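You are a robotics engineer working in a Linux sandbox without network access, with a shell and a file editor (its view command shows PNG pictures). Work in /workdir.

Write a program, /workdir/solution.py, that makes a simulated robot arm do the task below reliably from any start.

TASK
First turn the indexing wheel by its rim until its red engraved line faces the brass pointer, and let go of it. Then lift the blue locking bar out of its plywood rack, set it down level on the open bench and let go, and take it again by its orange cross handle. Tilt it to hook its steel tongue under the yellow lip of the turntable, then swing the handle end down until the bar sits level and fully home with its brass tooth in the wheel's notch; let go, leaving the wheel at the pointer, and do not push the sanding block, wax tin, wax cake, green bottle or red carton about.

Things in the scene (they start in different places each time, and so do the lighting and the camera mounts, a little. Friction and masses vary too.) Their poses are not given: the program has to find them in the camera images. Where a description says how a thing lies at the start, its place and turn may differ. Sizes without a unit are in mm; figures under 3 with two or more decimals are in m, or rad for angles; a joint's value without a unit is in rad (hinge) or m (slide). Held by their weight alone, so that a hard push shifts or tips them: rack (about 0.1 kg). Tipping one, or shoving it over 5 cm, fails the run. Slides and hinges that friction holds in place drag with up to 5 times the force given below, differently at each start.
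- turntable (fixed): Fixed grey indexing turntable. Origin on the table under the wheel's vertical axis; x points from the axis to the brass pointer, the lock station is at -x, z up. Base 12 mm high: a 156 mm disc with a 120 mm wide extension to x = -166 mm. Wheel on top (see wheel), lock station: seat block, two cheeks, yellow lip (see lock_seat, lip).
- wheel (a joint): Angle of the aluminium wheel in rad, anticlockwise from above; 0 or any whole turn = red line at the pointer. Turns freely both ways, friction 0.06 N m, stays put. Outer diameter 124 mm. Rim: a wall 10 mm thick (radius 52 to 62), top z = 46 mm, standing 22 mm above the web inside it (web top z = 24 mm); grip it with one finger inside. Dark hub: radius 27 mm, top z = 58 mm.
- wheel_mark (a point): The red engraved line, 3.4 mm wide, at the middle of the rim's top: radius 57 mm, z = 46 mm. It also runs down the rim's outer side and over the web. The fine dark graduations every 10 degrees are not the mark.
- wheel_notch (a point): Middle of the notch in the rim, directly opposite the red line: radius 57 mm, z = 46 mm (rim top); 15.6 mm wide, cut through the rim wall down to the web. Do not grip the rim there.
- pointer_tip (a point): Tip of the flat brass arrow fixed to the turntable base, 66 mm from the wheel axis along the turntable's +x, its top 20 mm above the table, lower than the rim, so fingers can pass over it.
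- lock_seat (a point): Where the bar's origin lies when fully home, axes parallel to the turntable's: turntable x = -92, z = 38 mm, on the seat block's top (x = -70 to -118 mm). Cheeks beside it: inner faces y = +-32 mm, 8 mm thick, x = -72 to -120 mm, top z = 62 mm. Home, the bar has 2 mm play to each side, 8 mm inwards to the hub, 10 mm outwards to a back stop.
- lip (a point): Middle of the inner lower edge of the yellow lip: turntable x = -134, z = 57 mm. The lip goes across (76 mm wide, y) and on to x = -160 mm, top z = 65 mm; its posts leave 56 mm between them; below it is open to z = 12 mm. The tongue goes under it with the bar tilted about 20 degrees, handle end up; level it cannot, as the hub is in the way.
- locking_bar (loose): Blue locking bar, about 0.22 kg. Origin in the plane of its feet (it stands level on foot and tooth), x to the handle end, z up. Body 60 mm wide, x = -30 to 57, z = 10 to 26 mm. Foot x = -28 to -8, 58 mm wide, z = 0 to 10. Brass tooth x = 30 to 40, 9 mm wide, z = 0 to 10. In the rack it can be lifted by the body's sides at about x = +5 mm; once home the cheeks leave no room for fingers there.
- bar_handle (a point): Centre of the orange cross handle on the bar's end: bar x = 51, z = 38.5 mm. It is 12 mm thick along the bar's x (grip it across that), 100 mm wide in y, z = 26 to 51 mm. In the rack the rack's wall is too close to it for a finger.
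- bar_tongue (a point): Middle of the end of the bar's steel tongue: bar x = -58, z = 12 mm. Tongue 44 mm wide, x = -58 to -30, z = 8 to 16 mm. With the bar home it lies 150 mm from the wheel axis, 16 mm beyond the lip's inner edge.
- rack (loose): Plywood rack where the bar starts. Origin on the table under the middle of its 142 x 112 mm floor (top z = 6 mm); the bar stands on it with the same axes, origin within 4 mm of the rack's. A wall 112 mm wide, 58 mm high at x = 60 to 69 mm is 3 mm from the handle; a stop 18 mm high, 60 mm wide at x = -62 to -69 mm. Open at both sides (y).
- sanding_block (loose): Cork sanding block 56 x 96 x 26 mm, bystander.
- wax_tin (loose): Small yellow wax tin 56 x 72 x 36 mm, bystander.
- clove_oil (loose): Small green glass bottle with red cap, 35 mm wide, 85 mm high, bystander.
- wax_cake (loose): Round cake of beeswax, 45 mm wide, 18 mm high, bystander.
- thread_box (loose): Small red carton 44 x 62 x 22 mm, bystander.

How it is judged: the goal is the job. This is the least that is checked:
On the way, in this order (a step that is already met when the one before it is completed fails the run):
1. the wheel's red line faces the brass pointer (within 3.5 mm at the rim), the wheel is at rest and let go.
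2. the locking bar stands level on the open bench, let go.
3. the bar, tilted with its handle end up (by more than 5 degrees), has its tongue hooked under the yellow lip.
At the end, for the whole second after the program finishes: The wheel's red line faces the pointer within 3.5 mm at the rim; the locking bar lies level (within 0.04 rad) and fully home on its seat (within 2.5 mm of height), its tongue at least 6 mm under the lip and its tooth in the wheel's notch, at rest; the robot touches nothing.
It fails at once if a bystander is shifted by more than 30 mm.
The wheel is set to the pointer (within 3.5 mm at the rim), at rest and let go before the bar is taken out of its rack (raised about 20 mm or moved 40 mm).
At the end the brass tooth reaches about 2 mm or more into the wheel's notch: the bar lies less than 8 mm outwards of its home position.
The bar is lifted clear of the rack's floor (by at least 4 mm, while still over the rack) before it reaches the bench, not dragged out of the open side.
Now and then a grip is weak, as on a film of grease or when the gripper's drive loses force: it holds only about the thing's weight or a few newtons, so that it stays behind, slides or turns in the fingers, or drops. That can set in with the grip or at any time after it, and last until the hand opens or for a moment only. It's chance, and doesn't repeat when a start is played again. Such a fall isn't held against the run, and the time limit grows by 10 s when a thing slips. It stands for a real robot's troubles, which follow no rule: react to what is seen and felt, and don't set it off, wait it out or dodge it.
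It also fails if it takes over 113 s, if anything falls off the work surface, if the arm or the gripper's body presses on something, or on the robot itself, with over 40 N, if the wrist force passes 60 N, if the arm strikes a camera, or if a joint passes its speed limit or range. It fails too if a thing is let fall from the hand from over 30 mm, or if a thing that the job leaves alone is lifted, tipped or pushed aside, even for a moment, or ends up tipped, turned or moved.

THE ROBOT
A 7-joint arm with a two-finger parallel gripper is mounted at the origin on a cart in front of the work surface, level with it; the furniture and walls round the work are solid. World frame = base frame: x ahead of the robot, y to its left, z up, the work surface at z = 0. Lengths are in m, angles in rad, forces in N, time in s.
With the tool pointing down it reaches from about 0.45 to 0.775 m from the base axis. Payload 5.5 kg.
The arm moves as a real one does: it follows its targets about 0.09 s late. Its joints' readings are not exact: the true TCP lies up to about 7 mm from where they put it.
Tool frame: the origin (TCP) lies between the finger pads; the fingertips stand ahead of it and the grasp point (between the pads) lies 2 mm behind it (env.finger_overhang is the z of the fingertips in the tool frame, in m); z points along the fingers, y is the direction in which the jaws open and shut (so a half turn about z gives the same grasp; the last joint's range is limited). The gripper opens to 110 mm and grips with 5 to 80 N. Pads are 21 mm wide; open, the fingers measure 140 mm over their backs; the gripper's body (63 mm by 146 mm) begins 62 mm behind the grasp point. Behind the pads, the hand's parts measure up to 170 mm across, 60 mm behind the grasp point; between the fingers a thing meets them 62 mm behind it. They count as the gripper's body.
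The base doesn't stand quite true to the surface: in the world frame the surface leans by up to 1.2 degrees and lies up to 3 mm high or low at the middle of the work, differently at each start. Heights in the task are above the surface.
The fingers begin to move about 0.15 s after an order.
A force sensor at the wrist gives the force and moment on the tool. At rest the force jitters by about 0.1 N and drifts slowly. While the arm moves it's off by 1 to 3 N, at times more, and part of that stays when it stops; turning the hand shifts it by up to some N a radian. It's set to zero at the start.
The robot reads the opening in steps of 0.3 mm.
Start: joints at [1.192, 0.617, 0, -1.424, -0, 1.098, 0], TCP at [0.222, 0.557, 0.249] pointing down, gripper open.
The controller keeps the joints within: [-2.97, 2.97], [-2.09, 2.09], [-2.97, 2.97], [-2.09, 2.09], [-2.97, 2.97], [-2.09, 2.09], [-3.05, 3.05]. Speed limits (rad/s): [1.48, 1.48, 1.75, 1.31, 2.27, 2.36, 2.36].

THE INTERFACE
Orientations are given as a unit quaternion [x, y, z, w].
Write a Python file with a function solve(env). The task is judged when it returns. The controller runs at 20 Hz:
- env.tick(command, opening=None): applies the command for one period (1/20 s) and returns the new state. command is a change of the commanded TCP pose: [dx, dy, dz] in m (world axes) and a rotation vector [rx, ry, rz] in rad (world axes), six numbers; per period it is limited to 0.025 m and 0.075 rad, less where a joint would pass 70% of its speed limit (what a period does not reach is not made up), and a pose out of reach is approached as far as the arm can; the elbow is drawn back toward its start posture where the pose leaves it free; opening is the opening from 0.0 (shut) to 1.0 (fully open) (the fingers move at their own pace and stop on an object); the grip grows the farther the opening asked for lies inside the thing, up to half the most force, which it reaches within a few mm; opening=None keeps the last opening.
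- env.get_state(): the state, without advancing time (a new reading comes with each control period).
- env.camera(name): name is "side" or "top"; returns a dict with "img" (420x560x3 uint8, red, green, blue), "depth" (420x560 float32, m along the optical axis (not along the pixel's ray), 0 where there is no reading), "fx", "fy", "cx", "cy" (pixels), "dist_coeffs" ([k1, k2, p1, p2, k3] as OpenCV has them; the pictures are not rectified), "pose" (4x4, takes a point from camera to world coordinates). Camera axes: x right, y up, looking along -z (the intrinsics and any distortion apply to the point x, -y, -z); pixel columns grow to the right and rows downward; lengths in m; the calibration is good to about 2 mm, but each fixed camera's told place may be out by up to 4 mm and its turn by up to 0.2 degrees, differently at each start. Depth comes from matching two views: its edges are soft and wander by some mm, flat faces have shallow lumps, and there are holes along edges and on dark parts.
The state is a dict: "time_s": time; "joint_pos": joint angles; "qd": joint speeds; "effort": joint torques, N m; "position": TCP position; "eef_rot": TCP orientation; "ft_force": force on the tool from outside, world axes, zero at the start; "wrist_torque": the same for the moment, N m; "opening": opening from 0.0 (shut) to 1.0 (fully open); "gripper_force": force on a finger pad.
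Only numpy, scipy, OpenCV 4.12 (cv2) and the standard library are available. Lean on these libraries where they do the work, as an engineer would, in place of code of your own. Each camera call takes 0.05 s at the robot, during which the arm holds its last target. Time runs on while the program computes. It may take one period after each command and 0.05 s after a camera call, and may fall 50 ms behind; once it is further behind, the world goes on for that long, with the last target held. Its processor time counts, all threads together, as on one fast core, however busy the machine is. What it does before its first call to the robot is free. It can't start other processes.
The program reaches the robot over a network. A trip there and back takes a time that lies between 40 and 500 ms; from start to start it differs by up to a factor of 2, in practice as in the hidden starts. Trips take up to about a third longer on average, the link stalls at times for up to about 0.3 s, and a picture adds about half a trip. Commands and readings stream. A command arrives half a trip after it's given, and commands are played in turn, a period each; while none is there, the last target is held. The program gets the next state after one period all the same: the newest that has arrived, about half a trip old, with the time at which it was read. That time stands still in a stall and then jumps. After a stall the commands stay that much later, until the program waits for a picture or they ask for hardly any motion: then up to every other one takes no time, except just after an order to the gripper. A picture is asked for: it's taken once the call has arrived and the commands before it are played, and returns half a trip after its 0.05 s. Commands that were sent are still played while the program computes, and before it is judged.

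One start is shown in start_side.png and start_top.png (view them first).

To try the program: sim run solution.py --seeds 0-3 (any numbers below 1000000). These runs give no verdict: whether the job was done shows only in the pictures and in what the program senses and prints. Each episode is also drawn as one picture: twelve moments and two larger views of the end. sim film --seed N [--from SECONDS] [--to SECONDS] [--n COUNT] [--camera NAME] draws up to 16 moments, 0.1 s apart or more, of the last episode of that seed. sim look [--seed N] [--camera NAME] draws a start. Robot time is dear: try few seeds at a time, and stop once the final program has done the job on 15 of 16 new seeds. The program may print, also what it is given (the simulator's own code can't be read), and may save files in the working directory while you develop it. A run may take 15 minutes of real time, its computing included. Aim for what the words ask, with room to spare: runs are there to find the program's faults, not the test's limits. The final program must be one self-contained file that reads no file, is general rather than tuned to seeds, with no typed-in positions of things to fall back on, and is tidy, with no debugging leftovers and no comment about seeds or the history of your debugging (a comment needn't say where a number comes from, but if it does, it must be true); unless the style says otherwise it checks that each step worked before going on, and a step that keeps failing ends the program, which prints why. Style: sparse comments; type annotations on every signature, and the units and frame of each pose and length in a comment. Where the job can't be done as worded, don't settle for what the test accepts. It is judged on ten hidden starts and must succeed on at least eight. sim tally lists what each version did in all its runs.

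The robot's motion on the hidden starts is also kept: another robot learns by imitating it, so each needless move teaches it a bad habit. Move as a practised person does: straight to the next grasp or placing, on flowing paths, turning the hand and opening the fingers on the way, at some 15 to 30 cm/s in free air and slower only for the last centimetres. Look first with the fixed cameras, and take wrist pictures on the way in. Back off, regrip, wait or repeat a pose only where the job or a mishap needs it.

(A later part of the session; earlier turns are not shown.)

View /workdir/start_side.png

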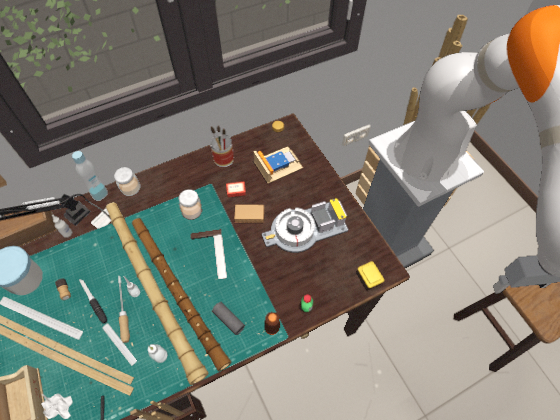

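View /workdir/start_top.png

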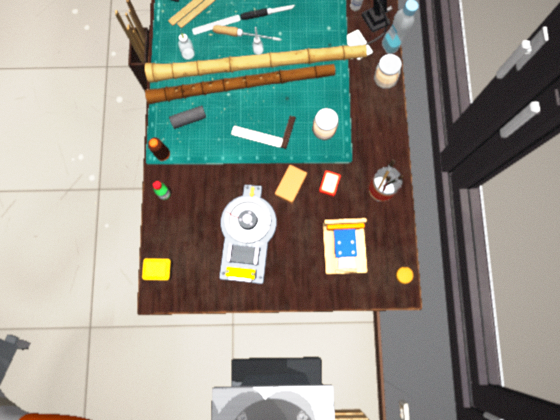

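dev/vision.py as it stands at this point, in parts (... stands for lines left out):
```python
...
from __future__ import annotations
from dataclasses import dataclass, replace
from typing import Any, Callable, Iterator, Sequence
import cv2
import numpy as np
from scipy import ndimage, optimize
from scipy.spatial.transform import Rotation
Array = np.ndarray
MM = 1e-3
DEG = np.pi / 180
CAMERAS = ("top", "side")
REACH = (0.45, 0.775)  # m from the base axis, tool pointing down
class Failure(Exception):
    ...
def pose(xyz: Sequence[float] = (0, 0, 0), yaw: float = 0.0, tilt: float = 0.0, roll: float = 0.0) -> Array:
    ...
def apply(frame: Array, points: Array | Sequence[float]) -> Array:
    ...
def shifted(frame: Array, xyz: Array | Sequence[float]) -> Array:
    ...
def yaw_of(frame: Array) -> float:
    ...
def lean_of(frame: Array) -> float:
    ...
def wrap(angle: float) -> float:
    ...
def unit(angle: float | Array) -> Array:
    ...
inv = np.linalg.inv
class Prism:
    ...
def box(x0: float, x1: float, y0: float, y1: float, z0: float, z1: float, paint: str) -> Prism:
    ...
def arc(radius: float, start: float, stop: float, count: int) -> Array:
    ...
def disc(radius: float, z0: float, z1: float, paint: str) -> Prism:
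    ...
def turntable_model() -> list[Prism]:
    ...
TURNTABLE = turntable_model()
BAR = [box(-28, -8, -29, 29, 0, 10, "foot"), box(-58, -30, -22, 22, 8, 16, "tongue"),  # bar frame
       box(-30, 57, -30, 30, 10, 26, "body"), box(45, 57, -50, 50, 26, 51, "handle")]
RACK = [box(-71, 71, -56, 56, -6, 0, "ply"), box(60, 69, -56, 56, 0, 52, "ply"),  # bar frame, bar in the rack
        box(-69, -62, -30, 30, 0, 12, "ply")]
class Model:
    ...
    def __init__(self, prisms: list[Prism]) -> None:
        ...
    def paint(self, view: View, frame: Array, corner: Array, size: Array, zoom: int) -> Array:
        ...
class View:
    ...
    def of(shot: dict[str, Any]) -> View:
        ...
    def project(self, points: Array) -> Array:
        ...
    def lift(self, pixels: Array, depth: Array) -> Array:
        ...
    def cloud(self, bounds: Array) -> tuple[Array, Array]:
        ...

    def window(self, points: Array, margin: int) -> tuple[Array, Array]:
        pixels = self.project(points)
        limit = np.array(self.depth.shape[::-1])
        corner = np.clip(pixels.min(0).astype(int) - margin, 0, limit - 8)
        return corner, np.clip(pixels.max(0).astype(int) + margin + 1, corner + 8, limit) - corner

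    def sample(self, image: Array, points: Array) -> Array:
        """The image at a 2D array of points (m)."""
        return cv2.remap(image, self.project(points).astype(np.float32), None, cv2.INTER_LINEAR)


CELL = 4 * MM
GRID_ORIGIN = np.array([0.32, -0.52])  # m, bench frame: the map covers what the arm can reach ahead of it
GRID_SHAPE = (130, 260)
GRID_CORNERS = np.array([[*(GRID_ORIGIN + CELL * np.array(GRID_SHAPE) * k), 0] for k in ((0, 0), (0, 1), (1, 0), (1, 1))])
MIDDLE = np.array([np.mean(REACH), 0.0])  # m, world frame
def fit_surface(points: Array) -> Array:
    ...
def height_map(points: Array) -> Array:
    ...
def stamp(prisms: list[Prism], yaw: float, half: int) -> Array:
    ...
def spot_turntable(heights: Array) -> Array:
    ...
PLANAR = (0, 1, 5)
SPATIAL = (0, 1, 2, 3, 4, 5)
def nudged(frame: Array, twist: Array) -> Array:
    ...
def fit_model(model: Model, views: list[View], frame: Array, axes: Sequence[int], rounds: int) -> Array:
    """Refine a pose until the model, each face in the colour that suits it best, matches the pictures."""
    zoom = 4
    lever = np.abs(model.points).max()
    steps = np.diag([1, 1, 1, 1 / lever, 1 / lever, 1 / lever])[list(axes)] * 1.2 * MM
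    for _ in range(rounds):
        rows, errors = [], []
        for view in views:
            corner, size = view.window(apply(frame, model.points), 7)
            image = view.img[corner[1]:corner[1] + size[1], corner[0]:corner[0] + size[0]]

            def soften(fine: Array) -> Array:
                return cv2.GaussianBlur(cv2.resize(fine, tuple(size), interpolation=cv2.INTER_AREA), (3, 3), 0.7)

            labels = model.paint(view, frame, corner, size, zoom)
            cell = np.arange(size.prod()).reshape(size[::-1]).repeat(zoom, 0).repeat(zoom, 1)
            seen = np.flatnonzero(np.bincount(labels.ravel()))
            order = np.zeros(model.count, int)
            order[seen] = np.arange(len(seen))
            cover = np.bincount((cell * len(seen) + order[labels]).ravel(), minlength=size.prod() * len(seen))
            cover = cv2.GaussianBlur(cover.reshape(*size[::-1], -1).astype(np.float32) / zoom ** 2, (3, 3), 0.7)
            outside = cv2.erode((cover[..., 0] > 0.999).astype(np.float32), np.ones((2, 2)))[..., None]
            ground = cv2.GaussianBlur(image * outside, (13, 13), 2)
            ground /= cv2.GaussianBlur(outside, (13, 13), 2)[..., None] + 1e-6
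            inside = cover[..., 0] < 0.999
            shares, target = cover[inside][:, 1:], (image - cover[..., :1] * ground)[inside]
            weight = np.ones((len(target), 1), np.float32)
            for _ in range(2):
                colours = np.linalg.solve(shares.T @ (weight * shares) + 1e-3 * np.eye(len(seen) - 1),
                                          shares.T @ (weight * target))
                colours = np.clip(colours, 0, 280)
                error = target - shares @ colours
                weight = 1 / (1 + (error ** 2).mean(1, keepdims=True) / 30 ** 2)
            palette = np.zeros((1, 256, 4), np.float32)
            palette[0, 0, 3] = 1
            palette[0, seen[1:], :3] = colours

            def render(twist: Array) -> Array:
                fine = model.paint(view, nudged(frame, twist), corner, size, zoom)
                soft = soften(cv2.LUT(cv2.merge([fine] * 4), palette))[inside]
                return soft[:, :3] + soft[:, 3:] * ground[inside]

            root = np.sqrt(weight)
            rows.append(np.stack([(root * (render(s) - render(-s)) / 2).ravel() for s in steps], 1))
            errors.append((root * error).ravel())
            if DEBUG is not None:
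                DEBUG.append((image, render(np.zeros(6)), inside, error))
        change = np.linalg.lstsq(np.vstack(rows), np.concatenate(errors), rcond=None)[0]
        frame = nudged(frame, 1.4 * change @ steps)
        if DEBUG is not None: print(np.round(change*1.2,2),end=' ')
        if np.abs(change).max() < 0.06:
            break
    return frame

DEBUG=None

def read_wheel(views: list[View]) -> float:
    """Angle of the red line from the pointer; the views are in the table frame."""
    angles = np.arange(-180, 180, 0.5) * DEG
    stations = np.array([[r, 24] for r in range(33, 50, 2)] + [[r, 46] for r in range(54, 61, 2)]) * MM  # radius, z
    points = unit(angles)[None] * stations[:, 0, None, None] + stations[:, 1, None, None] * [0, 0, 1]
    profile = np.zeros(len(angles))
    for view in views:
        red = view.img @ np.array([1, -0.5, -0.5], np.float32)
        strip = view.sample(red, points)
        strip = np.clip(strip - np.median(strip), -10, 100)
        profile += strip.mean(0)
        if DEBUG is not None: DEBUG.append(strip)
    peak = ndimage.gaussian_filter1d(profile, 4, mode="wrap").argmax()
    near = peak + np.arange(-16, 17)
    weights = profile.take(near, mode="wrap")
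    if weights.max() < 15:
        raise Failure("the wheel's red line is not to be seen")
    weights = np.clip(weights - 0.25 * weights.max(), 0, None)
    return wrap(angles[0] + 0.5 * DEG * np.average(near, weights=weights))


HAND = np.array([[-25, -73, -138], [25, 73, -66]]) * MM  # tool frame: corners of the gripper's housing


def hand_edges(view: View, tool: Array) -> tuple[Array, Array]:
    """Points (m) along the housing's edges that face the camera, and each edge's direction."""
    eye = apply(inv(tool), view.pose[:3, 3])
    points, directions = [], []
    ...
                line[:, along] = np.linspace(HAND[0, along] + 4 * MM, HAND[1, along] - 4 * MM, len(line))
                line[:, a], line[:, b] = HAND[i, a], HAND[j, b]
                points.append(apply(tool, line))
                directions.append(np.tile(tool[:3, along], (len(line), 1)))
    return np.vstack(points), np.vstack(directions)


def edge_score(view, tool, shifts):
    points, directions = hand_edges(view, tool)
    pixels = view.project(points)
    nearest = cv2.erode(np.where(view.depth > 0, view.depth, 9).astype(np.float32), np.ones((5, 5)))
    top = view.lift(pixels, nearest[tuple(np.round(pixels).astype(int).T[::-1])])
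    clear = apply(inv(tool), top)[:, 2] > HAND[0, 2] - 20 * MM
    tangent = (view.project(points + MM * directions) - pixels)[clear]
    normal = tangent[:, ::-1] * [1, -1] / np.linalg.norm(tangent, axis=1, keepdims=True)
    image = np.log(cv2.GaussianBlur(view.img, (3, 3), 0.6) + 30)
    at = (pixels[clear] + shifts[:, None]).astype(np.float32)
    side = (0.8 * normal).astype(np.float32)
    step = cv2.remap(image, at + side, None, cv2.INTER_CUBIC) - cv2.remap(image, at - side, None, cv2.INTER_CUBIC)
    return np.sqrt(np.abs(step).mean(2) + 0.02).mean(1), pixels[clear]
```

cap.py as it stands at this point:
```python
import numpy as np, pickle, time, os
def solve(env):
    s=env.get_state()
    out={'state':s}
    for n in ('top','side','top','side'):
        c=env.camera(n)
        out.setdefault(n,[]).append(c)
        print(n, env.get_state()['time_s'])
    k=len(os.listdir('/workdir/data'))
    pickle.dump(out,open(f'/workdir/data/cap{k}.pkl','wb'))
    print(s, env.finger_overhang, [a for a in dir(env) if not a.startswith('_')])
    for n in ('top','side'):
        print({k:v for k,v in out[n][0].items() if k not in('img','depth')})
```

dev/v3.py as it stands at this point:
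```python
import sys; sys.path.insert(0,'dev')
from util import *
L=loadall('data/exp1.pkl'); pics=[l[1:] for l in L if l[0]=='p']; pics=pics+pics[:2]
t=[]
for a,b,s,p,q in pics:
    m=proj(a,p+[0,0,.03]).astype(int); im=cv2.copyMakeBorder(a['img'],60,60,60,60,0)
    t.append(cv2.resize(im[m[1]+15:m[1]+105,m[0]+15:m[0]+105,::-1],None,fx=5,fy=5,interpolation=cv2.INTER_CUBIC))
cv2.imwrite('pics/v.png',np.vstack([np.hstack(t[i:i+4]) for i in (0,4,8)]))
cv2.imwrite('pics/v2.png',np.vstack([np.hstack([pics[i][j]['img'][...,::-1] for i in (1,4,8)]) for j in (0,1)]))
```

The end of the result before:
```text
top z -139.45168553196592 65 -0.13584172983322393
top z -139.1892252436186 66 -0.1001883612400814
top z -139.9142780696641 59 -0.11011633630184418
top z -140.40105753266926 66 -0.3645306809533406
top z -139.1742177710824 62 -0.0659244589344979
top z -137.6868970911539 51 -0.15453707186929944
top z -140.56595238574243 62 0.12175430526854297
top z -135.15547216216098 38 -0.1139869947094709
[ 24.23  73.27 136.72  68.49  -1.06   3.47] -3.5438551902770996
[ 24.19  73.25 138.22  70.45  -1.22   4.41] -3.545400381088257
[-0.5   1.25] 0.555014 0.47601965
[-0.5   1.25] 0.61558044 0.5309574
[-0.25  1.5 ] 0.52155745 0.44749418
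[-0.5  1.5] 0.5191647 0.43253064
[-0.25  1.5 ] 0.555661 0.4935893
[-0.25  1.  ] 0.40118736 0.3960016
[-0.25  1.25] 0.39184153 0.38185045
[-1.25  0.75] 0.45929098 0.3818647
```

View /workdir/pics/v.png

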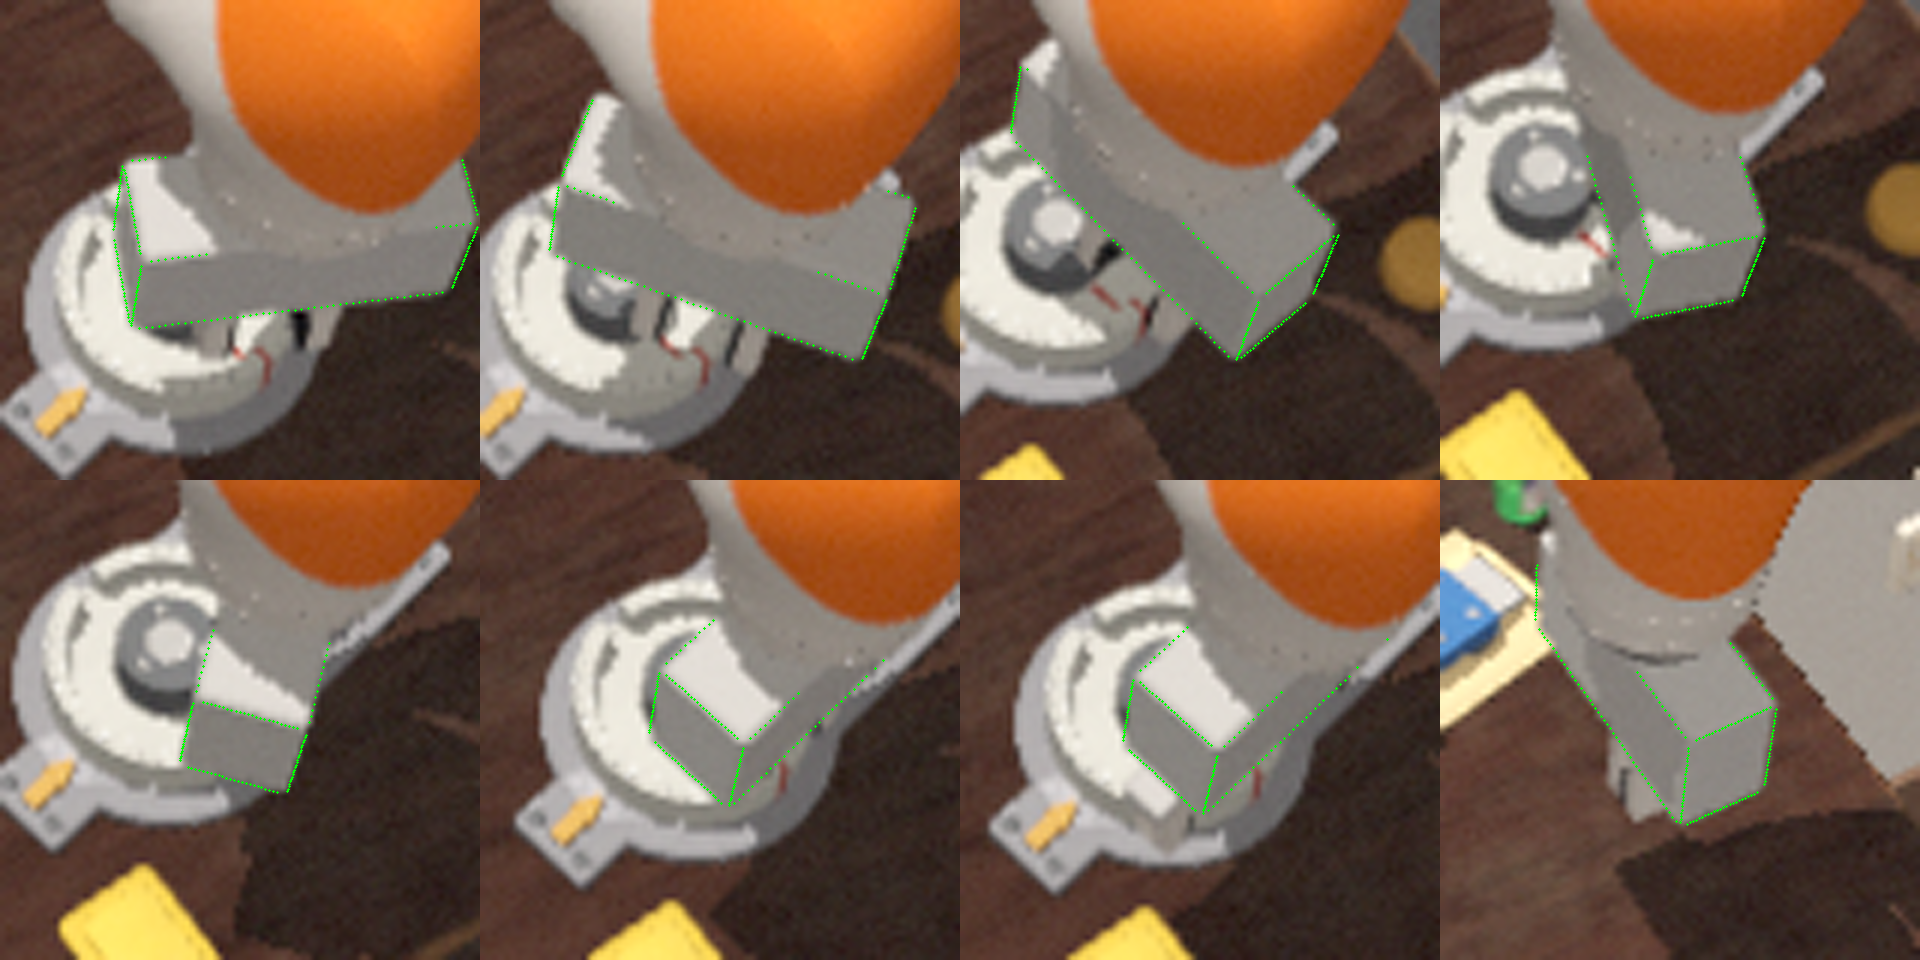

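```bash
cd /workdir; python3 - <<'EOF'
import re
s=open('dev/vision.py').read()
s=s[:s.index('def edge_score')]
s=s.replace('''            if DEBUG is not None:
                DEBUG.append((image, render(np.zeros(6)), inside, error))
''','').replace("        if DEBUG is not None: print(np.round(change*1.2,2),end=' ')\n","").replace("\nDEBUG=None\n","\n").replace("        if DEBUG is not None: DEBUG.append(strip)\n","")
s=s.replace("[[-25, -73, -138], [25, 73, -66]]","[[-24.5, -73, -136.5], [24.5, 73, -68]]")
s=s.replace('''            inside = cover[..., 0] < 0.999
''','''            inside = (cover[..., 0] < 0.999) & ~hidden
            if inside.sum() < 150:
                continue
''').replace('''
            def soften(fine''','''            hidden = view.behind_arm(corner, size)

            def soften(fine''').replace('''        change = np.linalg.lstsq(np.vstack(rows)''','''        if not rows:
            break
        change = np.linalg.lstsq(np.vstack(rows)''')
s=s.replace('''    def sample(self, image''','''    def behind_arm(self, corner: Array, size: Array) -> Array:
        """Mask of the window's pixels at or next to something higher than any thing of the job."""
        columns, rows = np.meshgrid(*(np.arange(c, c + n) for c, n in zip(corner, size)))
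        depth = self.depth[rows, columns]
        high = (self.lift(np.stack([columns, rows], -1), depth)[:, 2].reshape(depth.shape) > 0.125) & (depth > 0)
        return ndimage.binary_dilation(high, iterations=4)

    def sample(self, image''')
s+='''def locate_hand(view: View, tool: Array) -> Array:
    """Shift (m, table frame) from the reported tool pose to where the view shows the hand."""
    points, directions = hand_edges(view, tool)
    pixels = view.project(points)
    nearest = cv2.erode(np.where(view.depth > 0, view.depth, 9).astype(np.float32), np.ones((5, 5)))
    cover = view.lift(pixels, view.sample(nearest, points[None])[0])
    clear = apply(inv(tool), cover)[:, 2] > HAND[0, 2] - 20 * MM
    if clear.sum() < 40:
        raise Failure("the hand is not to be seen")
    tangents = (view.project(points + MM * directions) - pixels)[clear]
    across = (0.8 * tangents[:, ::-1] * [1, -1] / np.linalg.norm(tangents, axis=1, keepdims=True)).astype(np.float32)
    image = np.log(cv2.GaussianBlur(view.img, (3, 3), 0.6) + 30)
    offset = np.zeros(2)  # pixels
    for span, count in ((6, 25), (0.5, 11)):
        trials = offset + np.stack(np.meshgrid(*[np.linspace(-span, span, count)] * 2), -1).reshape(-1, 2)
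        at = (pixels[clear] + trials[:, None]).astype(np.float32)
        contrast = cv2.remap(image, at + across, None, cv2.INTER_CUBIC) - cv2.remap(image, at - across, None, cv2.INTER_CUBIC)
        offset = trials[np.sqrt(np.abs(contrast).mean(2) + 0.02).mean(1).argmax()]

    # The outline gives the line of sight to the hand, the housing's flat top how far along it the hand is.
    middle = points[clear].mean(0)
    depth = apply(inv(view.pose), middle)[2]
    shift = view.lift(view.project(middle) + offset, depth)[0] - middle
    sight = (middle - view.pose[:3, 3]) / depth
    cloud = view.cloud(points)[0]
    for band in (15 * MM, 9 * MM):
        x, y, z = (apply(inv(tool), cloud - shift) - [0, 0, HAND[0, 2]]).T
        top = (np.abs(x) < 15 * MM) & (np.abs(np.abs(y) - 56 * MM) < 9 * MM) & (np.abs(z) < band)
        if top.sum() < 15:
            raise Failure("the hand is not to be seen")
        shift += sight * np.median(z[top]) / (sight @ tool[:3, 2])
    return shift


def distance_to(prism: Prism, points: Array) -> Array:
    """Signed distance (m) from a box, in its thing's frame."""
    low, high = np.r_[prism.outline.min(0), prism.low], np.r_[prism.outline.max(0), prism.high]
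    gaps = np.maximum(low - points, points - high)
    return np.linalg.norm(np.maximum(gaps, 0), axis=1) + np.minimum(gaps.max(1), 0)


def spot_bar(views: list[View], bounds: Array) -> Array:
    """Rough pose of the bar from its blue and orange points; all in the table frame."""
    points, colours = (np.vstack(part) for part in zip(*(view.cloud(bounds) for view in views)))
    red, green, blue = colours.T
    low = np.abs(points[:, 2] - 0.06) < 0.07
    body = points[low & (blue > 1.8 * red + 10) & (blue > 1.25 * green)]
    if len(body) < 40:
        raise Failure("the locking bar is not to be seen")
    crowd = (np.linalg.norm(body[::5, None] - body[::5], axis=2) < 45 * MM).sum(1)
    body = body[np.linalg.norm(body - body[::5][crowd.argmax()], axis=1) < 70 * MM]
    centre = np.median(body, 0)
    orange = (red > 110) & (blue < 0.3 * red) & (np.abs(green / (red + 1) - 0.57) < 0.2)
    handle = points[low & orange & (np.linalg.norm(points - centre, axis=1) < 85 * MM)]
    if len(handle) < 15:
        raise Failure("the locking bar's handle is not to be seen")
    heading = np.median(handle, 0) - centre
    body, handle = body[::1 + len(body) // 250], handle[::1 + len(handle) // 150]
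    start = pose(centre, np.arctan2(heading[1], heading[0])) @ pose([-8 * MM, 0, -26 * MM])

    def misfit(twist: Array) -> Array:
        back = inv(nudged(start, twist))
        gaps = np.r_[distance_to(BAR[2], apply(back, body)), distance_to(BAR[3], apply(back, handle))]
        return np.r_[gaps, 0.01 * twist[:3]]

    best = optimize.least_squares(misfit, np.zeros(6), loss="cauchy", f_scale=4 * MM, x_scale=[1, 1, 1, 20, 20, 20], max_nfev=15)
    return nudged(start, best.x)


def underside(prisms: list[Prism]) -> Array:
    """Points (m) some 8 mm apart on the lower faces of boxes."""
    points = []
    for p in prisms:
        xs, ys = (np.linspace(a, b, 2 + int((b - a) / (8 * MM))) for a, b in zip(p.outline.min(0), p.outline.max(0)))
        points += [[x, y, p.low] for x in xs for y in ys]
    return np.array(points)


BAR_UNDERSIDE = underside(BAR + [box(30, 40, -4.5, 4.5, 0, 10, "tooth")])  # bar frame


class Scene:
    """What the fixed cameras show, in the table frame."""

    def __init__(self, shots: dict[str, dict[str, Any]]) -> None:
        raw = {name: View.of(shot) for name, shot in shots.items()}
        planes = {name: fit_surface(view.cloud(GRID_CORNERS)[0]) for name, view in raw.items()}
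        slope_x, slope_y, _ = np.mean(list(planes.values()), 0)
        bench = pose([*MIDDLE, 0], 0, slope_x, slope_y) @ pose([*-MIDDLE, 0])  # world frame
        # Each camera's depth is scaled so that it puts the work surface at z = 0.
        self.scales = {name: view.pose[2, 3] / (view.pose[2, 3] - planes[name][2]) for name, view in raw.items()}
        level = {name: replace(view, pose=inv(bench) @ view.pose, depth=view.depth * self.scales[name])
                 for name, view in raw.items()}
        points, colours = level["top"].cloud(GRID_CORNERS)
        heights = height_map(points)
        rough, model = spot_turntable(heights), Model(TURNTABLE)
        found = {name: fit_model(model, [view], rough, PLANAR, 8) for name, view in level.items()}
        yaw = yaw_of(rough) + np.mean([wrap(yaw_of(frame) - yaw_of(rough)) for frame in found.values()])
        # Each camera is tied to the turntable as it sees it, which cancels its mounting error there.
        self.cameras = {name: inv(pose(found[name][:3, 3], yaw)) @ view.pose for name, view in level.items()}
        self.table = bench @ pose(np.mean([frame[:3, 3] for frame in found.values()], 0), yaw)  # world frame
        self.grid = pose([*-GRID_ORIGIN, 0]) @ pose(found["top"][:3, 3], yaw)  # table frame in the map's
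        self.bounds = apply(inv(self.table), GRID_CORNERS)

        views = [self.view(name, shot) for name, shot in shots.items()]
        self.wheel = read_wheel(views)
        rough = spot_bar(views, self.bounds)
        self.rack = fit_model(Model(BAR + RACK), views, pose([*rough[:2, 3], 6 * MM], yaw_of(rough)), PLANAR, 6)
        self.map_obstacles(heights, points, colours)

    def view(self, name: str, shot: dict[str, Any]) -> View:
        view = View.of(shot)
        return replace(view, pose=self.cameras[name], depth=view.depth * self.scales[name])

    def cells(self, points: Array) -> tuple[Array, Array]:
        cells = np.round(apply(self.grid, points)[..., :2] / CELL).astype(int)
        return tuple(np.moveaxis(np.clip(cells, 0, np.array(GRID_SHAPE) - 1), -1, 0))

    def map_obstacles(self, heights: Array, points: Array, colours: Array) -> None:
        """Map how high things stand (m) and how far each cell is from anything but bare bench (m)."""
        known = np.isfinite(heights)
        weight = ndimage.uniform_filter(known.astype(float), 3)
        heights = ndimage.uniform_filter(np.nan_to_num(heights), 3) / np.maximum(weight, 0.1)
        flat = np.abs(points[:, 2]) < 8 * MM
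        near = flat & (np.hypot(points[:, 0], points[:, 1]) < REACH[1])
        marked = flat & ((colours - np.median(colours[near], 0)).max(1) > 55)
        taken = (weight < 0.1) | (heights > 10 * MM) | np.isfinite(height_map(points[marked]))
        taken = ndimage.binary_opening(taken, np.ones((2, 2)))
        heights = np.where(taken, heights, 0).astype(np.float32)
        for frame, prisms in ((np.eye(4), TURNTABLE), (self.rack, RACK)):
            for margin in (1.2, 1.0):
                for p in sorted(prisms, key=lambda p: p.high):
                    outline = apply(self.grid @ frame, np.c_[p.outline * margin, np.zeros(len(p.outline))])
                    if margin == 1.0 or p is prisms[0] is RACK[0]:
                        cv2.fillPoly(heights, [np.round(outline[:, 1::-1] / CELL * 16).astype(np.int32)],
                                     (p.high + frame[2, 3]) * (margin == 1.0), shift=4)
        self.heights = ndimage.maximum_filter(heights, 5)
        self.room = ndimage.distance_transform_edt(~np.pad(taken | (heights > 0), 1, constant_values=True))[1:-1, 1:-1] * CELL
        self.headroom = ndimage.distance_transform_edt(heights < 70 * MM) * CELL

    def free_spot(self, start: Array) -> Array:
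        """Bar pose on the open bench, with room for both grasps, little out of the way from start to the seat."""
        origins = apply(inv(self.grid), np.argwhere(self.room[::2, ::2] > 40 * MM) * 2 * CELL @ np.eye(2, 3))
        outline = np.array([[x, side * y, 0] for side in (-1, 1) for x, y in (
            (-58, 0), (-58, 22), (-30, 30), (-6, 55), (16, 55), (45, 50), (57, 50), (57, 30), (86, 10))]) * MM
        detour = np.linalg.norm(origins - start[:3, 3], axis=1) + np.linalg.norm(origins - HOME[:3, 3], axis=1)
        best = (np.inf, start)
        for yaw in np.arange(-90, 91, 10) * DEG:
            turn = pose(yaw=yaw)
            room = self.room[self.cells(origins[:, None] + apply(turn, outline))].min(1)
            grasps = origins[:, None] + apply(turn, [BODY_GRASP[:3, 3], HANDLE_GRASP[:3, 3]])
            radius = np.linalg.norm(apply(self.table, grasps)[..., :2], axis=2)
            fits = (room > 12 * MM) & (self.headroom[self.cells(grasps)].min(1) > 0.11)
            fits &= (radius.min(1) > REACH[0] + 5 * MM) & (radius.max(1) < REACH[1] - 0.04)
            cost = detour + 0.1 * (abs(yaw) + abs(wrap(yaw - yaw_of(start)))) + 8 * np.maximum(36 * MM - room, 0)
            cost[~fits] = np.inf
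            if cost.size and cost.min() < best[0]:
                best = cost.min(), pose(origins[cost.argmin()], yaw)
        if best[0] == np.inf:
            raise Failure("there is no room on the bench for the bar")
        return best[1]


# ---------------------------------------------------------------- the arm

# A hand pose has its origin at the TCP, x along the jaws' travel and z up, away from the fingertips.
TOOL = pose(yaw=90 * DEG, roll=np.pi)  # tool frame in the hand's
HALF_TURN = pose(yaw=np.pi)
PERIOD = 0.05  # s
STROKE = 110 * MM
TRAVEL = 0.27  # m/s
TURN_RATE = 1.35  # rad/s
JOINT_RATES = 0.62 * np.array([1.48, 1.48, 1.31, 2.36, 2.36])  # rad/s, joints 1, 2, 4, 6, 7
SHOULDER, UPPER_ARM, FOREARM, WRIST = 0.36, 0.42, 0.40, 0.273  # m: height, two lengths, TCP to wrist
Waypoint = tuple[Array, float]  # hand pose in the table frame, and the speed (m/s) on the way to it


def between(a: Array, b: Array, shares: Array) -> Array:
    """Poses at shares of the way from a to b."""
    turn = Rotation.from_matrix(b[:3, :3] @ a[:3, :3].T).as_rotvec()
    out = np.tile(a, (len(shares), 1, 1))
    out[:, :3, :3] = Rotation.from_rotvec(np.outer(shares, turn)).as_matrix() @ a[:3, :3]
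    out[:, :3, 3] += np.outer(shares, b[:3, 3] - a[:3, 3])
    return out


def posture(hands: Array) -> Array:
    """Joints 1, 2, 4, 6 and 7, up to constants, along a path of hand poses in the robot frame."""
    x, y, z = (hands[:, :3, 3] + WRIST * hands[:, :3, 2] - [0, 0, SHOULDER]).T
    span = np.sqrt(x * x + y * y + z * z)
    elbow = np.arccos(np.clip((span ** 2 - UPPER_ARM ** 2 - FOREARM ** 2) / (2 * UPPER_ARM * FOREARM), -1, 1))
    shoulder = np.arccos(z / span) - elbow / 2
    base = np.arctan2(y, x)
    return np.c_[base, shoulder, elbow, shoulder + elbow, base - np.unwrap(np.arctan2(hands[:, 1, 0], hands[:, 0, 0]))]


class Arm:
    """Streams hand poses given in the table frame, and reads the robot's state in that frame."""

    def __init__(self, env: Any, table: Array) -> None:
        self.env = env
        self.table = table  # robot frame
        self.state = env.get_state()
        self.command = self.table @ self.measured  # hand pose, robot frame
        self.gap = STROKE  # m, the opening asked for

    @property
    def measured(self) -> Array:
        tool = pose(self.state["position"])
        tool[:3, :3] = Rotation.from_quat(self.state["eef_rot"]).as_matrix()
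        return inv(self.table) @ tool @ inv(TOOL)

    @property
    def target(self) -> Array:
        return inv(self.table) @ self.command

    @property
    def force(self) -> Array:
        return self.state["ft_force"] @ self.table[:3, :3]

    @property
    def torque(self) -> Array:
        return self.state["wrist_torque"] @ self.table[:3, :3]

    @property
    def width(self) -> float:
        return self.state["opening"] * STROKE

    @property
    def lag(self) -> float:
        """How far (m) the last reading is behind the last command, a turn counting as at 50 mm radius."""
        miss = inv(self.measured) @ self.target
        return float(np.linalg.norm(miss[:3, 3]) + 0.05 * Rotation.from_matrix(miss[:3, :3]).magnitude())

    def step(self, hand: Array | None = None) -> None:
        goal = self.command if hand is None else self.table @ hand
        turn = Rotation.from_matrix(goal[:3, :3] @ self.command[:3, :3].T).as_rotvec()
        self.state = self.env.tick(np.r_[goal[:3, 3] - self.command[:3, 3], turn], self.gap / STROKE)
        self.command = goal

    def wait(self, done: Callable[[], bool], limit: float = 1.5) -> bool:
        for _ in range(round(limit / PERIOD)):
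            if done():
                return True
            self.step()
        return done()

    def pause(self, seconds: float) -> None:
        self.wait(lambda: False, seconds)

    def nearer_grasp(self, hand: Array, then: float = 0.0) -> Array:
        """The hand pose or its half turn: the nearer one that leaves the last joint room for a further turn."""
        def cost(option: Array) -> float:
            path = self.table @ between(self.target, option, np.linspace(0, 1, 5))
            last = posture(np.concatenate([[self.table @ self.measured], path]))[:, 4]
            end = self.state["joint_pos"][6] + last[-1] - last[0]
            return abs(wrap(yaw_of(option) - yaw_of(self.target))) + 10 * (max(abs(end), abs(end - then)) > 2.7)

        return min((hand, hand @ HALF_TURN), key=cost)

    def plan(self, waypoints: list[Waypoint], blend: float = 0.4) -> Array:
        """One hand pose a period along the waypoints, corners and speed changes blended over blend seconds."""
        poses, speeds = [self.target[None]], []
        for hand, speed in waypoints:
            poses.append(between(poses[-1][-1], hand, np.linspace(0, 1, 5)[1:]))
            speeds += [speed] * 4
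        poses = np.concatenate(poses)
        turns = Rotation.from_matrix(poses[:, :3, :3])
        spans = np.max([np.linalg.norm(np.diff(poses[:, :3, 3], axis=0), axis=1) / speeds,
                        (turns[1:] * turns[:-1].inv()).magnitude() / TURN_RATE,
                        (np.abs(np.diff(posture(self.table @ poses), axis=0)) / JOINT_RATES).max(1)], 0)
        times = np.r_[0, np.cumsum(spans + 1e-6)]
        quats = turns.as_quat()
        quats[1:] *= np.cumprod(np.sign((quats[1:] * quats[:-1]).sum(1)))[:, None]
        window = np.hanning(round(blend / PERIOD) + 3)[1:-1]
        ticks = np.arange(2 - len(window), times[-1] / PERIOD + len(window)) * PERIOD
        track = np.array([np.convolve(np.interp(ticks, times, column), window / window.sum(), "valid")
                          for column in np.c_[poses[:, :3, 3], quats].T]).T
        out = np.tile(np.eye(4), (len(track), 1, 1))
        out[:, :3, 3], out[:, :3, :3] = track[:, :3], Rotation.from_quat(track[:, 3:]).as_matrix()
        return out

    def move(self, waypoints: list[Waypoint], stop: Callable[[], bool] = lambda: False,
             lead: Callable[[], float] = lambda: np.inf) -> bool:
        """Follow the waypoints, at most lead (m) ahead of the readings. False if stop ended the move."""
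        for hand in self.plan(waypoints):
            self.wait(lambda: stop() or self.lag <= lead(), 1.0)
            if stop():
                return False
            self.step(hand)
        return True

    def grip(self, width: float, squeeze: float) -> bool:
        """Close on a thing of a given width (m), asking for squeeze (m) less. True if it is there."""
        self.gap = width - squeeze
        self.wait(lambda: self.width < width + 1.5 * MM and (self.state["gripper_force"] > 4 or self.width < self.gap + 0.4 * MM))
        return abs(self.width - width) < 1.5 * MM

    def release(self, gap: float) -> None:
        self.gap = gap
        self.pause(0.25)


# ---------------------------------------------------------------- the job

RIM_RADIUS = 56.5 * MM  # of the TCP with flat pads on both sides of the rim
RIM_WIDTH = 11 * MM  # between those pads
RIM_GAP = 23 * MM  # opening that puts the inner finger between hub and rim
RIM_HEIGHT = 45 * MM  # of the TCP, table frame
BODY_GRASP = pose([8 * MM, 0, 20 * MM], 90 * DEG)  # hand pose, bar frame
HANDLE_GRASP = pose([51 * MM, 0, 44 * MM])  # hand pose, bar frame
HOME = pose([-93 * MM, 0, 38 * MM])  # bar pose, table frame: the seat, in the middle of the play it leaves
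HEEL = np.array([-28 * MM, 0, 0])  # bar frame: the foot's outer edge
HOOK_TILT = 18 * DEG


def on_heel(x: float, height: float, tilt: float) -> Array:
    """Bar pose in the table frame with its heel at x, a height above the seat (both m)."""
    return pose([x, 0, HOME[2, 3] + height], tilt=tilt) @ pose(-HEEL)


def raised(frame: Array, height: float) -> Array:
    return shifted(frame, [0, 0, height])


class Job:
    def __init__(self, env: Any) -> None:
        self.env = env
        self.scene = Scene({name: env.camera(name) for name in CAMERAS})
        self.arm = Arm(env, self.scene.table)
        self.bar = self.scene.rack  # where the bar was last seen or put, table frame

    def look(self, *names: str) -> list[View]:
        self.arm.pause(0.1)
        views = [self.scene.view(name, self.env.camera(name)) for name in names]
        self.arm.step()
        return views

    def route(self, start: Array, goal: Array, gap: float, grasp: Array | None = None) -> list[Waypoint]:
        """Waypoints on a taut arc from one hand pose to another, over whatever stands between."""
        tips = -self.env.finger_overhang / MM
        reach = gap / 2 / MM + 15
        points = underside([box(-reach, reach, -11, 11, tips, 0, "fingers"), box(-85, 85, -32, 32, 60, 130, "body")])
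        if grasp is not None:
            points = np.vstack([points, apply(inv(grasp), BAR_UNDERSIDE)])
        shares = np.linspace(0, 1, 17)
        hands = between(start, goal, shares)
        swept = np.stack([apply(hand, points) for hand in hands])
        needed = np.maximum((self.scene.heights[self.scene.cells(swept)] + 14 * MM - swept[..., 2]).max(1), 0)
        lifts = needed.copy()
        for i in range(len(shares)):
            for j in range(i + 2, len(shares)):
                lifts[i:j + 1] = np.maximum(lifts[i:j + 1], np.linspace(needed[i], needed[j], j - i + 1))
        return [(raised(hand, lift), TRAVEL) for hand, lift in zip(hands, lifts)] + [(goal, TRAVEL)]

    def choose_rim_point(self, wheel: float) -> float:
        """Angle (table frame) at which to take the rim: one stroke, clear of the notch and the lock station."""
        eye = self.scene.cameras["side"][:3, 3]
        starts = np.arange(-120, 121, 5) * DEG
        fits = (np.abs(starts - wheel) <= 120.1 * DEG) & (np.abs(wrap(starts - wheel - np.pi)) > 35 * DEG)
        broadside = np.abs(np.cos(starts - np.arctan2(eye[1], eye[0])))  # 0: the camera faces the hand's long side
        lateral = np.abs(np.sin(starts - wheel / 2))  # 1: the stroke feels the axis best across the seat
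        return float(starts[np.where(fits, broadside - 0.5 * lateral, np.inf).argmin()])

    def turn_wheel(self, wheel: float, calibrate: bool) -> None:
        """Turn the wheel back by its angle and let go, feeling for its axis on the way."""
        arm = self.arm
        start = self.choose_rim_point(wheel)
        grasp = arm.nearer_grasp(pose(RIM_RADIUS * unit(start) + [0, 0, RIM_HEIGHT], start), -wheel)
        hover = shifted(grasp, 4 * MM * unit(start) + [0, 0, 50 * MM])
        arm.gap = RIM_GAP
        arm.move(self.route(arm.target, raised(hover, 25 * MM), STROKE) + [(hover, TRAVEL)])
        if calibrate:
            view, = self.look("side")
            shift = locate_hand(view, arm.target @ TOOL)
            print("hand", shift / MM)
            arm.table = arm.table @ pose(-shift)
        arm.move([(raised(hover, -28 * MM), 0.12), (raised(grasp, 14 * MM), 0.05), (grasp, 0.05)])

        rest = arm.force
        information, evidence, axis = np.eye(2) / (2 * MM) ** 2, np.zeros(2), np.zeros(3)
        last = -1.0

        def follow(turn: float) -> None:
            nonlocal information, evidence, last
            hand = arm.measured
            outward = hand[:3, 0] * np.sign(hand[:3, 0] @ hand[:3, 3])
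            push = (arm.force - rest) @ outward
            if arm.state["time_s"] > last and (abs(push) > 4 or (arm.state["gripper_force"] > 3 and arm.width < RIM_WIDTH + 0.7 * MM)):
                slack = np.sign(push) * max(arm.width - RIM_WIDTH, 0) / 2 * (abs(push) > 4)
                offset = outward[:2] @ hand[:2, 3] - RIM_RADIUS + slack + push / 50e3
                information = information + np.outer(outward[:2], outward[:2]) / (0.5 * MM) ** 2
                evidence = evidence + outward[:2] * offset / (0.5 * MM) ** 2
            last = arm.state["time_s"]
            axis[:2] += np.clip(np.linalg.solve(information, evidence) - axis[:2], -0.4 * MM, 0.4 * MM)
            arm.step(pose(axis, turn) @ grasp)

        arm.gap = RIM_WIDTH - 2 * MM
        for _ in range(14):
            follow(0)
        count = round((0.5 + abs(wheel) / 0.85) / PERIOD)
        rates = np.minimum(np.minimum(np.arange(1, count + 1), np.arange(count, 0, -1)), 10)
        for share in np.cumsum(rates) / rates.sum():
            sideways = axis @ unit(start + 90 * DEG) / RIM_RADIUS
            follow(-share * (wheel + sideways))
        for _ in range(3):
            follow(-(wheel + sideways))
        arm.release(RIM_GAP - 3 * MM)
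        print("axis", axis / MM)
        arm.table = arm.table @ pose(axis)
        self.exit = [(raised(arm.target, 35 * MM), 0.15)]

    def run(self) -> None:
        arm = self.arm
        spot = self.scene.free_spot(self.bar)
        print("wheel", self.scene.wheel / DEG, "spot", spot[:2, 3] / MM, yaw_of(spot) / DEG, "rack", self.bar[:2, 3] / MM, yaw_of(self.bar) / DEG)
        self.turn_wheel(self.scene.wheel, True)
        hand = arm.nearer_grasp(self.bar @ BODY_GRASP)
        grasp = inv(self.bar) @ hand
        hover = raised(hand, 55 * MM)

        def opener(gap: float, height: float) -> Callable[[], bool]:
            def f() -> bool:
                if arm.target[2, 3] > height:
                    arm.gap = gap
                return False
            return f
        arm.move(self.exit + self.route(self.exit[0][0], hover, 80 * MM), opener(80 * MM, 78 * MM))
        views = self.look("side", "top")
        print("wheel now", [read_wheel(v) / DEG for v in (views[:1], views[1:], views)])
        arm.move([(raised(hand, 12 * MM), 0.15), (hand, 0.06)])
        print(arm.grip(60 * MM, 1.5 * MM), arm.width, arm.state["gripper_force"])
        up = self.bar @ pose([-13 * MM, 0, 28 * MM]) @ grasp
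        down = spot @ grasp
        arm.move([(raised(hand, 10 * MM), 0.08), (up, 0.15)] + self.route(up, raised(down, 20 * MM), 60 * MM, grasp) + [(raised(down, 5 * MM), 0.06), (raised(down, -2 * MM), 0.02)])
        arm.pause(0.8)
        arm.release(80 * MM)
        self.bar = spot
        hand = arm.nearer_grasp(self.bar @ HANDLE_GRASP)
        grasp = inv(self.bar) @ hand
        over = raised(down, 52 * MM)
        arm.move([(over, 0.2), (raised(hand, 28 * MM), TRAVEL), (raised(hand, 8 * MM), 0.12), (hand, 0.06)], opener(40 * MM, 66 * MM))
        print(arm.grip(12 * MM, 2.5 * MM), arm.width, arm.state["gripper_force"])
        up = raised(hand, 20 * MM)
        arm.move([(up, 0.1)] + self.route(up, on_heel(-93 * MM, 48 * MM, HOOK_TILT) @ grasp, 12 * MM, grasp) + [(on_heel(-93 * MM, 28 * MM, HOOK_TILT) @ grasp, 0.08)])
        arm.wait(lambda: arm.lag < 1 * MM)
        self.look("side")
        rest = arm.force
        arm.move([(on_heel(-93 * MM, 5 * MM, HOOK_TILT) @ grasp, 0.015), (on_heel(-93 * MM, -5 * MM, HOOK_TILT) @ grasp, 0.005)], lambda: arm.force[2] - rest[2] > 2.0)
        heel = apply(arm.measured @ inv(grasp), HEEL)
        h = heel[2] - HOME[2, 3]
        print("contact", heel / MM)
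        arm.pause(0.6)
        if h > 6 * MM:
            return
        rest = arm.force
        x = HOME[0, 3] + HEEL[0]
        ok = arm.move([(on_heel(-93 * MM, h + 1 * MM, HOOK_TILT) @ grasp, 0.02), (on_heel(-113 * MM, h + 1 * MM, 14 * DEG) @ grasp, 0.015), (on_heel(x, h + 1 * MM, 10 * DEG) @ grasp, 0.015), (on_heel(x, h + 0.5 * MM, 0) @ grasp, 0.012)], lambda: np.linalg.norm(arm.force - rest) > 12)
        print("home", ok)
        arm.pause(0.6)
        arm.release(30 * MM)
        up = raised(arm.target, 35 * MM)
        arm.move([(up, 0.15), (shifted(up, [0, -0.2, 0.05]), TRAVEL)])
        self.look("side", "top")


def solve(env: Any) -> None:
    try:
        Job(env).run()
    except Failure as reason:
        print(f"Stopped: {reason}.")
'''
open('solution.py','w').write(s)
EOF
cat > dev/rec.py <<'EOF'
import sys, pickle, os, time, hashlib, numpy as np
sys.path.insert(0,'/workdir')
import solution
np.set_printoptions(suppress=True,precision=2,linewidth=200)
class Rec:
    def __init__(s,env): s.e=env; s.finger_overhang=env.finger_overhang; s.f=None; s.job=None; s.hook=None
    def w(s,x): pickle.dump(x,s.f); s.f.flush()
    def get_state(s): return s.e.get_state()
    def camera(s,n):
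        c=s.e.camera(n)
        if s.f is None:
            tag=hashlib.md5(np.round(c['pose'],3).tobytes()).hexdigest()[:4]
            name=f'/workdir/data/r{int(time.time())%100000}_{tag}.pkl'; print('log',name); s.f=open(name,'wb')
        s.w(('c',n,c,s.e.get_state())); return c
    def tick(s,c,o=None):
        if s.hook: o=s.hook(s,o)
        st=s.e.tick(c,o)
        fr=sys._getframe(1); arm=fr.f_locals.get('self'); names=[]
        while fr and fr.f_code.co_name!='solve': names.append((fr.f_code.co_name,fr.f_lineno)); fr=fr.f_back
        s.names=names; s.arm=arm
        s.w(('t',np.array(c),o,st,arm.table.copy(),arm.command.copy(),names)); return st
def solve(env): solution.solve(Rec(env))
EOF
cat > dev/t3.py <<'EOF'
import sys,time; sys.path[:0]=['dev','.']
import pickle
from solution import *
cv2.setNumThreads(1)
np.set_printoptions(suppress=True,precision=2,linewidth=200)
t=[]
for k in range(6):
    d=pickle.load(open(f'data/cap{k}.pkl','rb')); t0=time.process_time()
    S=Scene({n:d[n][0] for n in CAMERAS}); t1=time.process_time(); spot=S.free_spot(S.rack); t2=time.process_time()
    vs=[S.view(n,d[n][1]) for n in CAMERAS]; r=spot_bar(vs,S.bounds)
    e=lambda T:np.r_[T[:3,3]/MM,Rotation.from_matrix(T[:3,:3]).as_euler('ZYX',True)]
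    print(k,S.wheel/DEG,e(inv(S.rack)@r),[e(inv(S.rack)@fit_model(Model(BAR+RACK),[v],S.rack,PLANAR,6))[[0,1,3]] for v in vs],t1-t0,t2-t1)
    v=vs[0]; im=cv2.resize(d['top'][0]['img'][...,::-1],None,fx=2,fy=2,interpolation=cv2.INTER_CUBIC)
    for T,col in((S.rack,(0,0,255)),(spot,(0,255,0))):
        for p in BAR: cv2.polylines(im,[np.round(v.project(apply(T,np.c_[p.outline,[p.high]*4]))*2+.5).astype(np.int32)],True,col)
    hm=cv2.applyColorMap(np.clip(S.heights/.1*255,0,255).astype(np.uint8),cv2.COLORMAP_TURBO); hm[S.room==0]//=2
    t.append(np.vstack([im[260:640,240:880],cv2.resize(hm[::-1,::-1],(640,320),interpolation=cv2.INTER_NEAREST)]))
cv2.imwrite('pics/v.png',np.vstack([np.hstack(t[:3]),np.hstack(t[3:])]))
EOF
export OMP_NUM_THREADS=1 OPENBLAS_NUM_THREADS=1; python3 dev/t3.py
```

View /workdir/pics/v.png

```text
0 67.38660859856202 [ 1.89 -0.78 -1.44  1.8   0.96  8.18] [array([ 0.06, -0.06,  0.04]), array([-0.7 ,  0.23, -0.2 ])] 0.795699186 0.043924399
1 89.14101870003256 [ 4.04  0.79 -3.37 -0.76 -4.39  1.53] [array([ 0.06, -0.03, -0.06]), array([-0.69, -0.67,  0.16])] 1.0207665719999999 0.047111985999999995
2 119.18494071630361 [ 0.95  1.51 -1.55  1.59  0.91  8.74] [array([-0.14, -0.68,  0.06]), array([0.17, 1.44, 0.25])] 0.7706543259999998 0.029141619999999868
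3 141.21768261188117 [ 1.35  0.83  0.38 -3.05 -0.88 -0.59] [array([-0.07, -0.09,  0.05]), array([ 0.44,  0.42, -0.02])] 0.929653246 0.04270834300000015
4 119.7135107800132 [ 0.5  -1.56  0.84 -1.92  0.68  1.41] [array([-0.49, -0.08,  0.16]), array([0.37, 0.23, 0.34])] 0.8637389669999997 0.05086435700000003
5 63.445445398821555 [ 1.64 -2.27 -1.3  -0.7   0.87  0.72] [array([-0.39,  0.44,  0.13]), array([ 1.02, -0.7 ,  0.03])] 0.8295997150000005 0.055679091000000014
```

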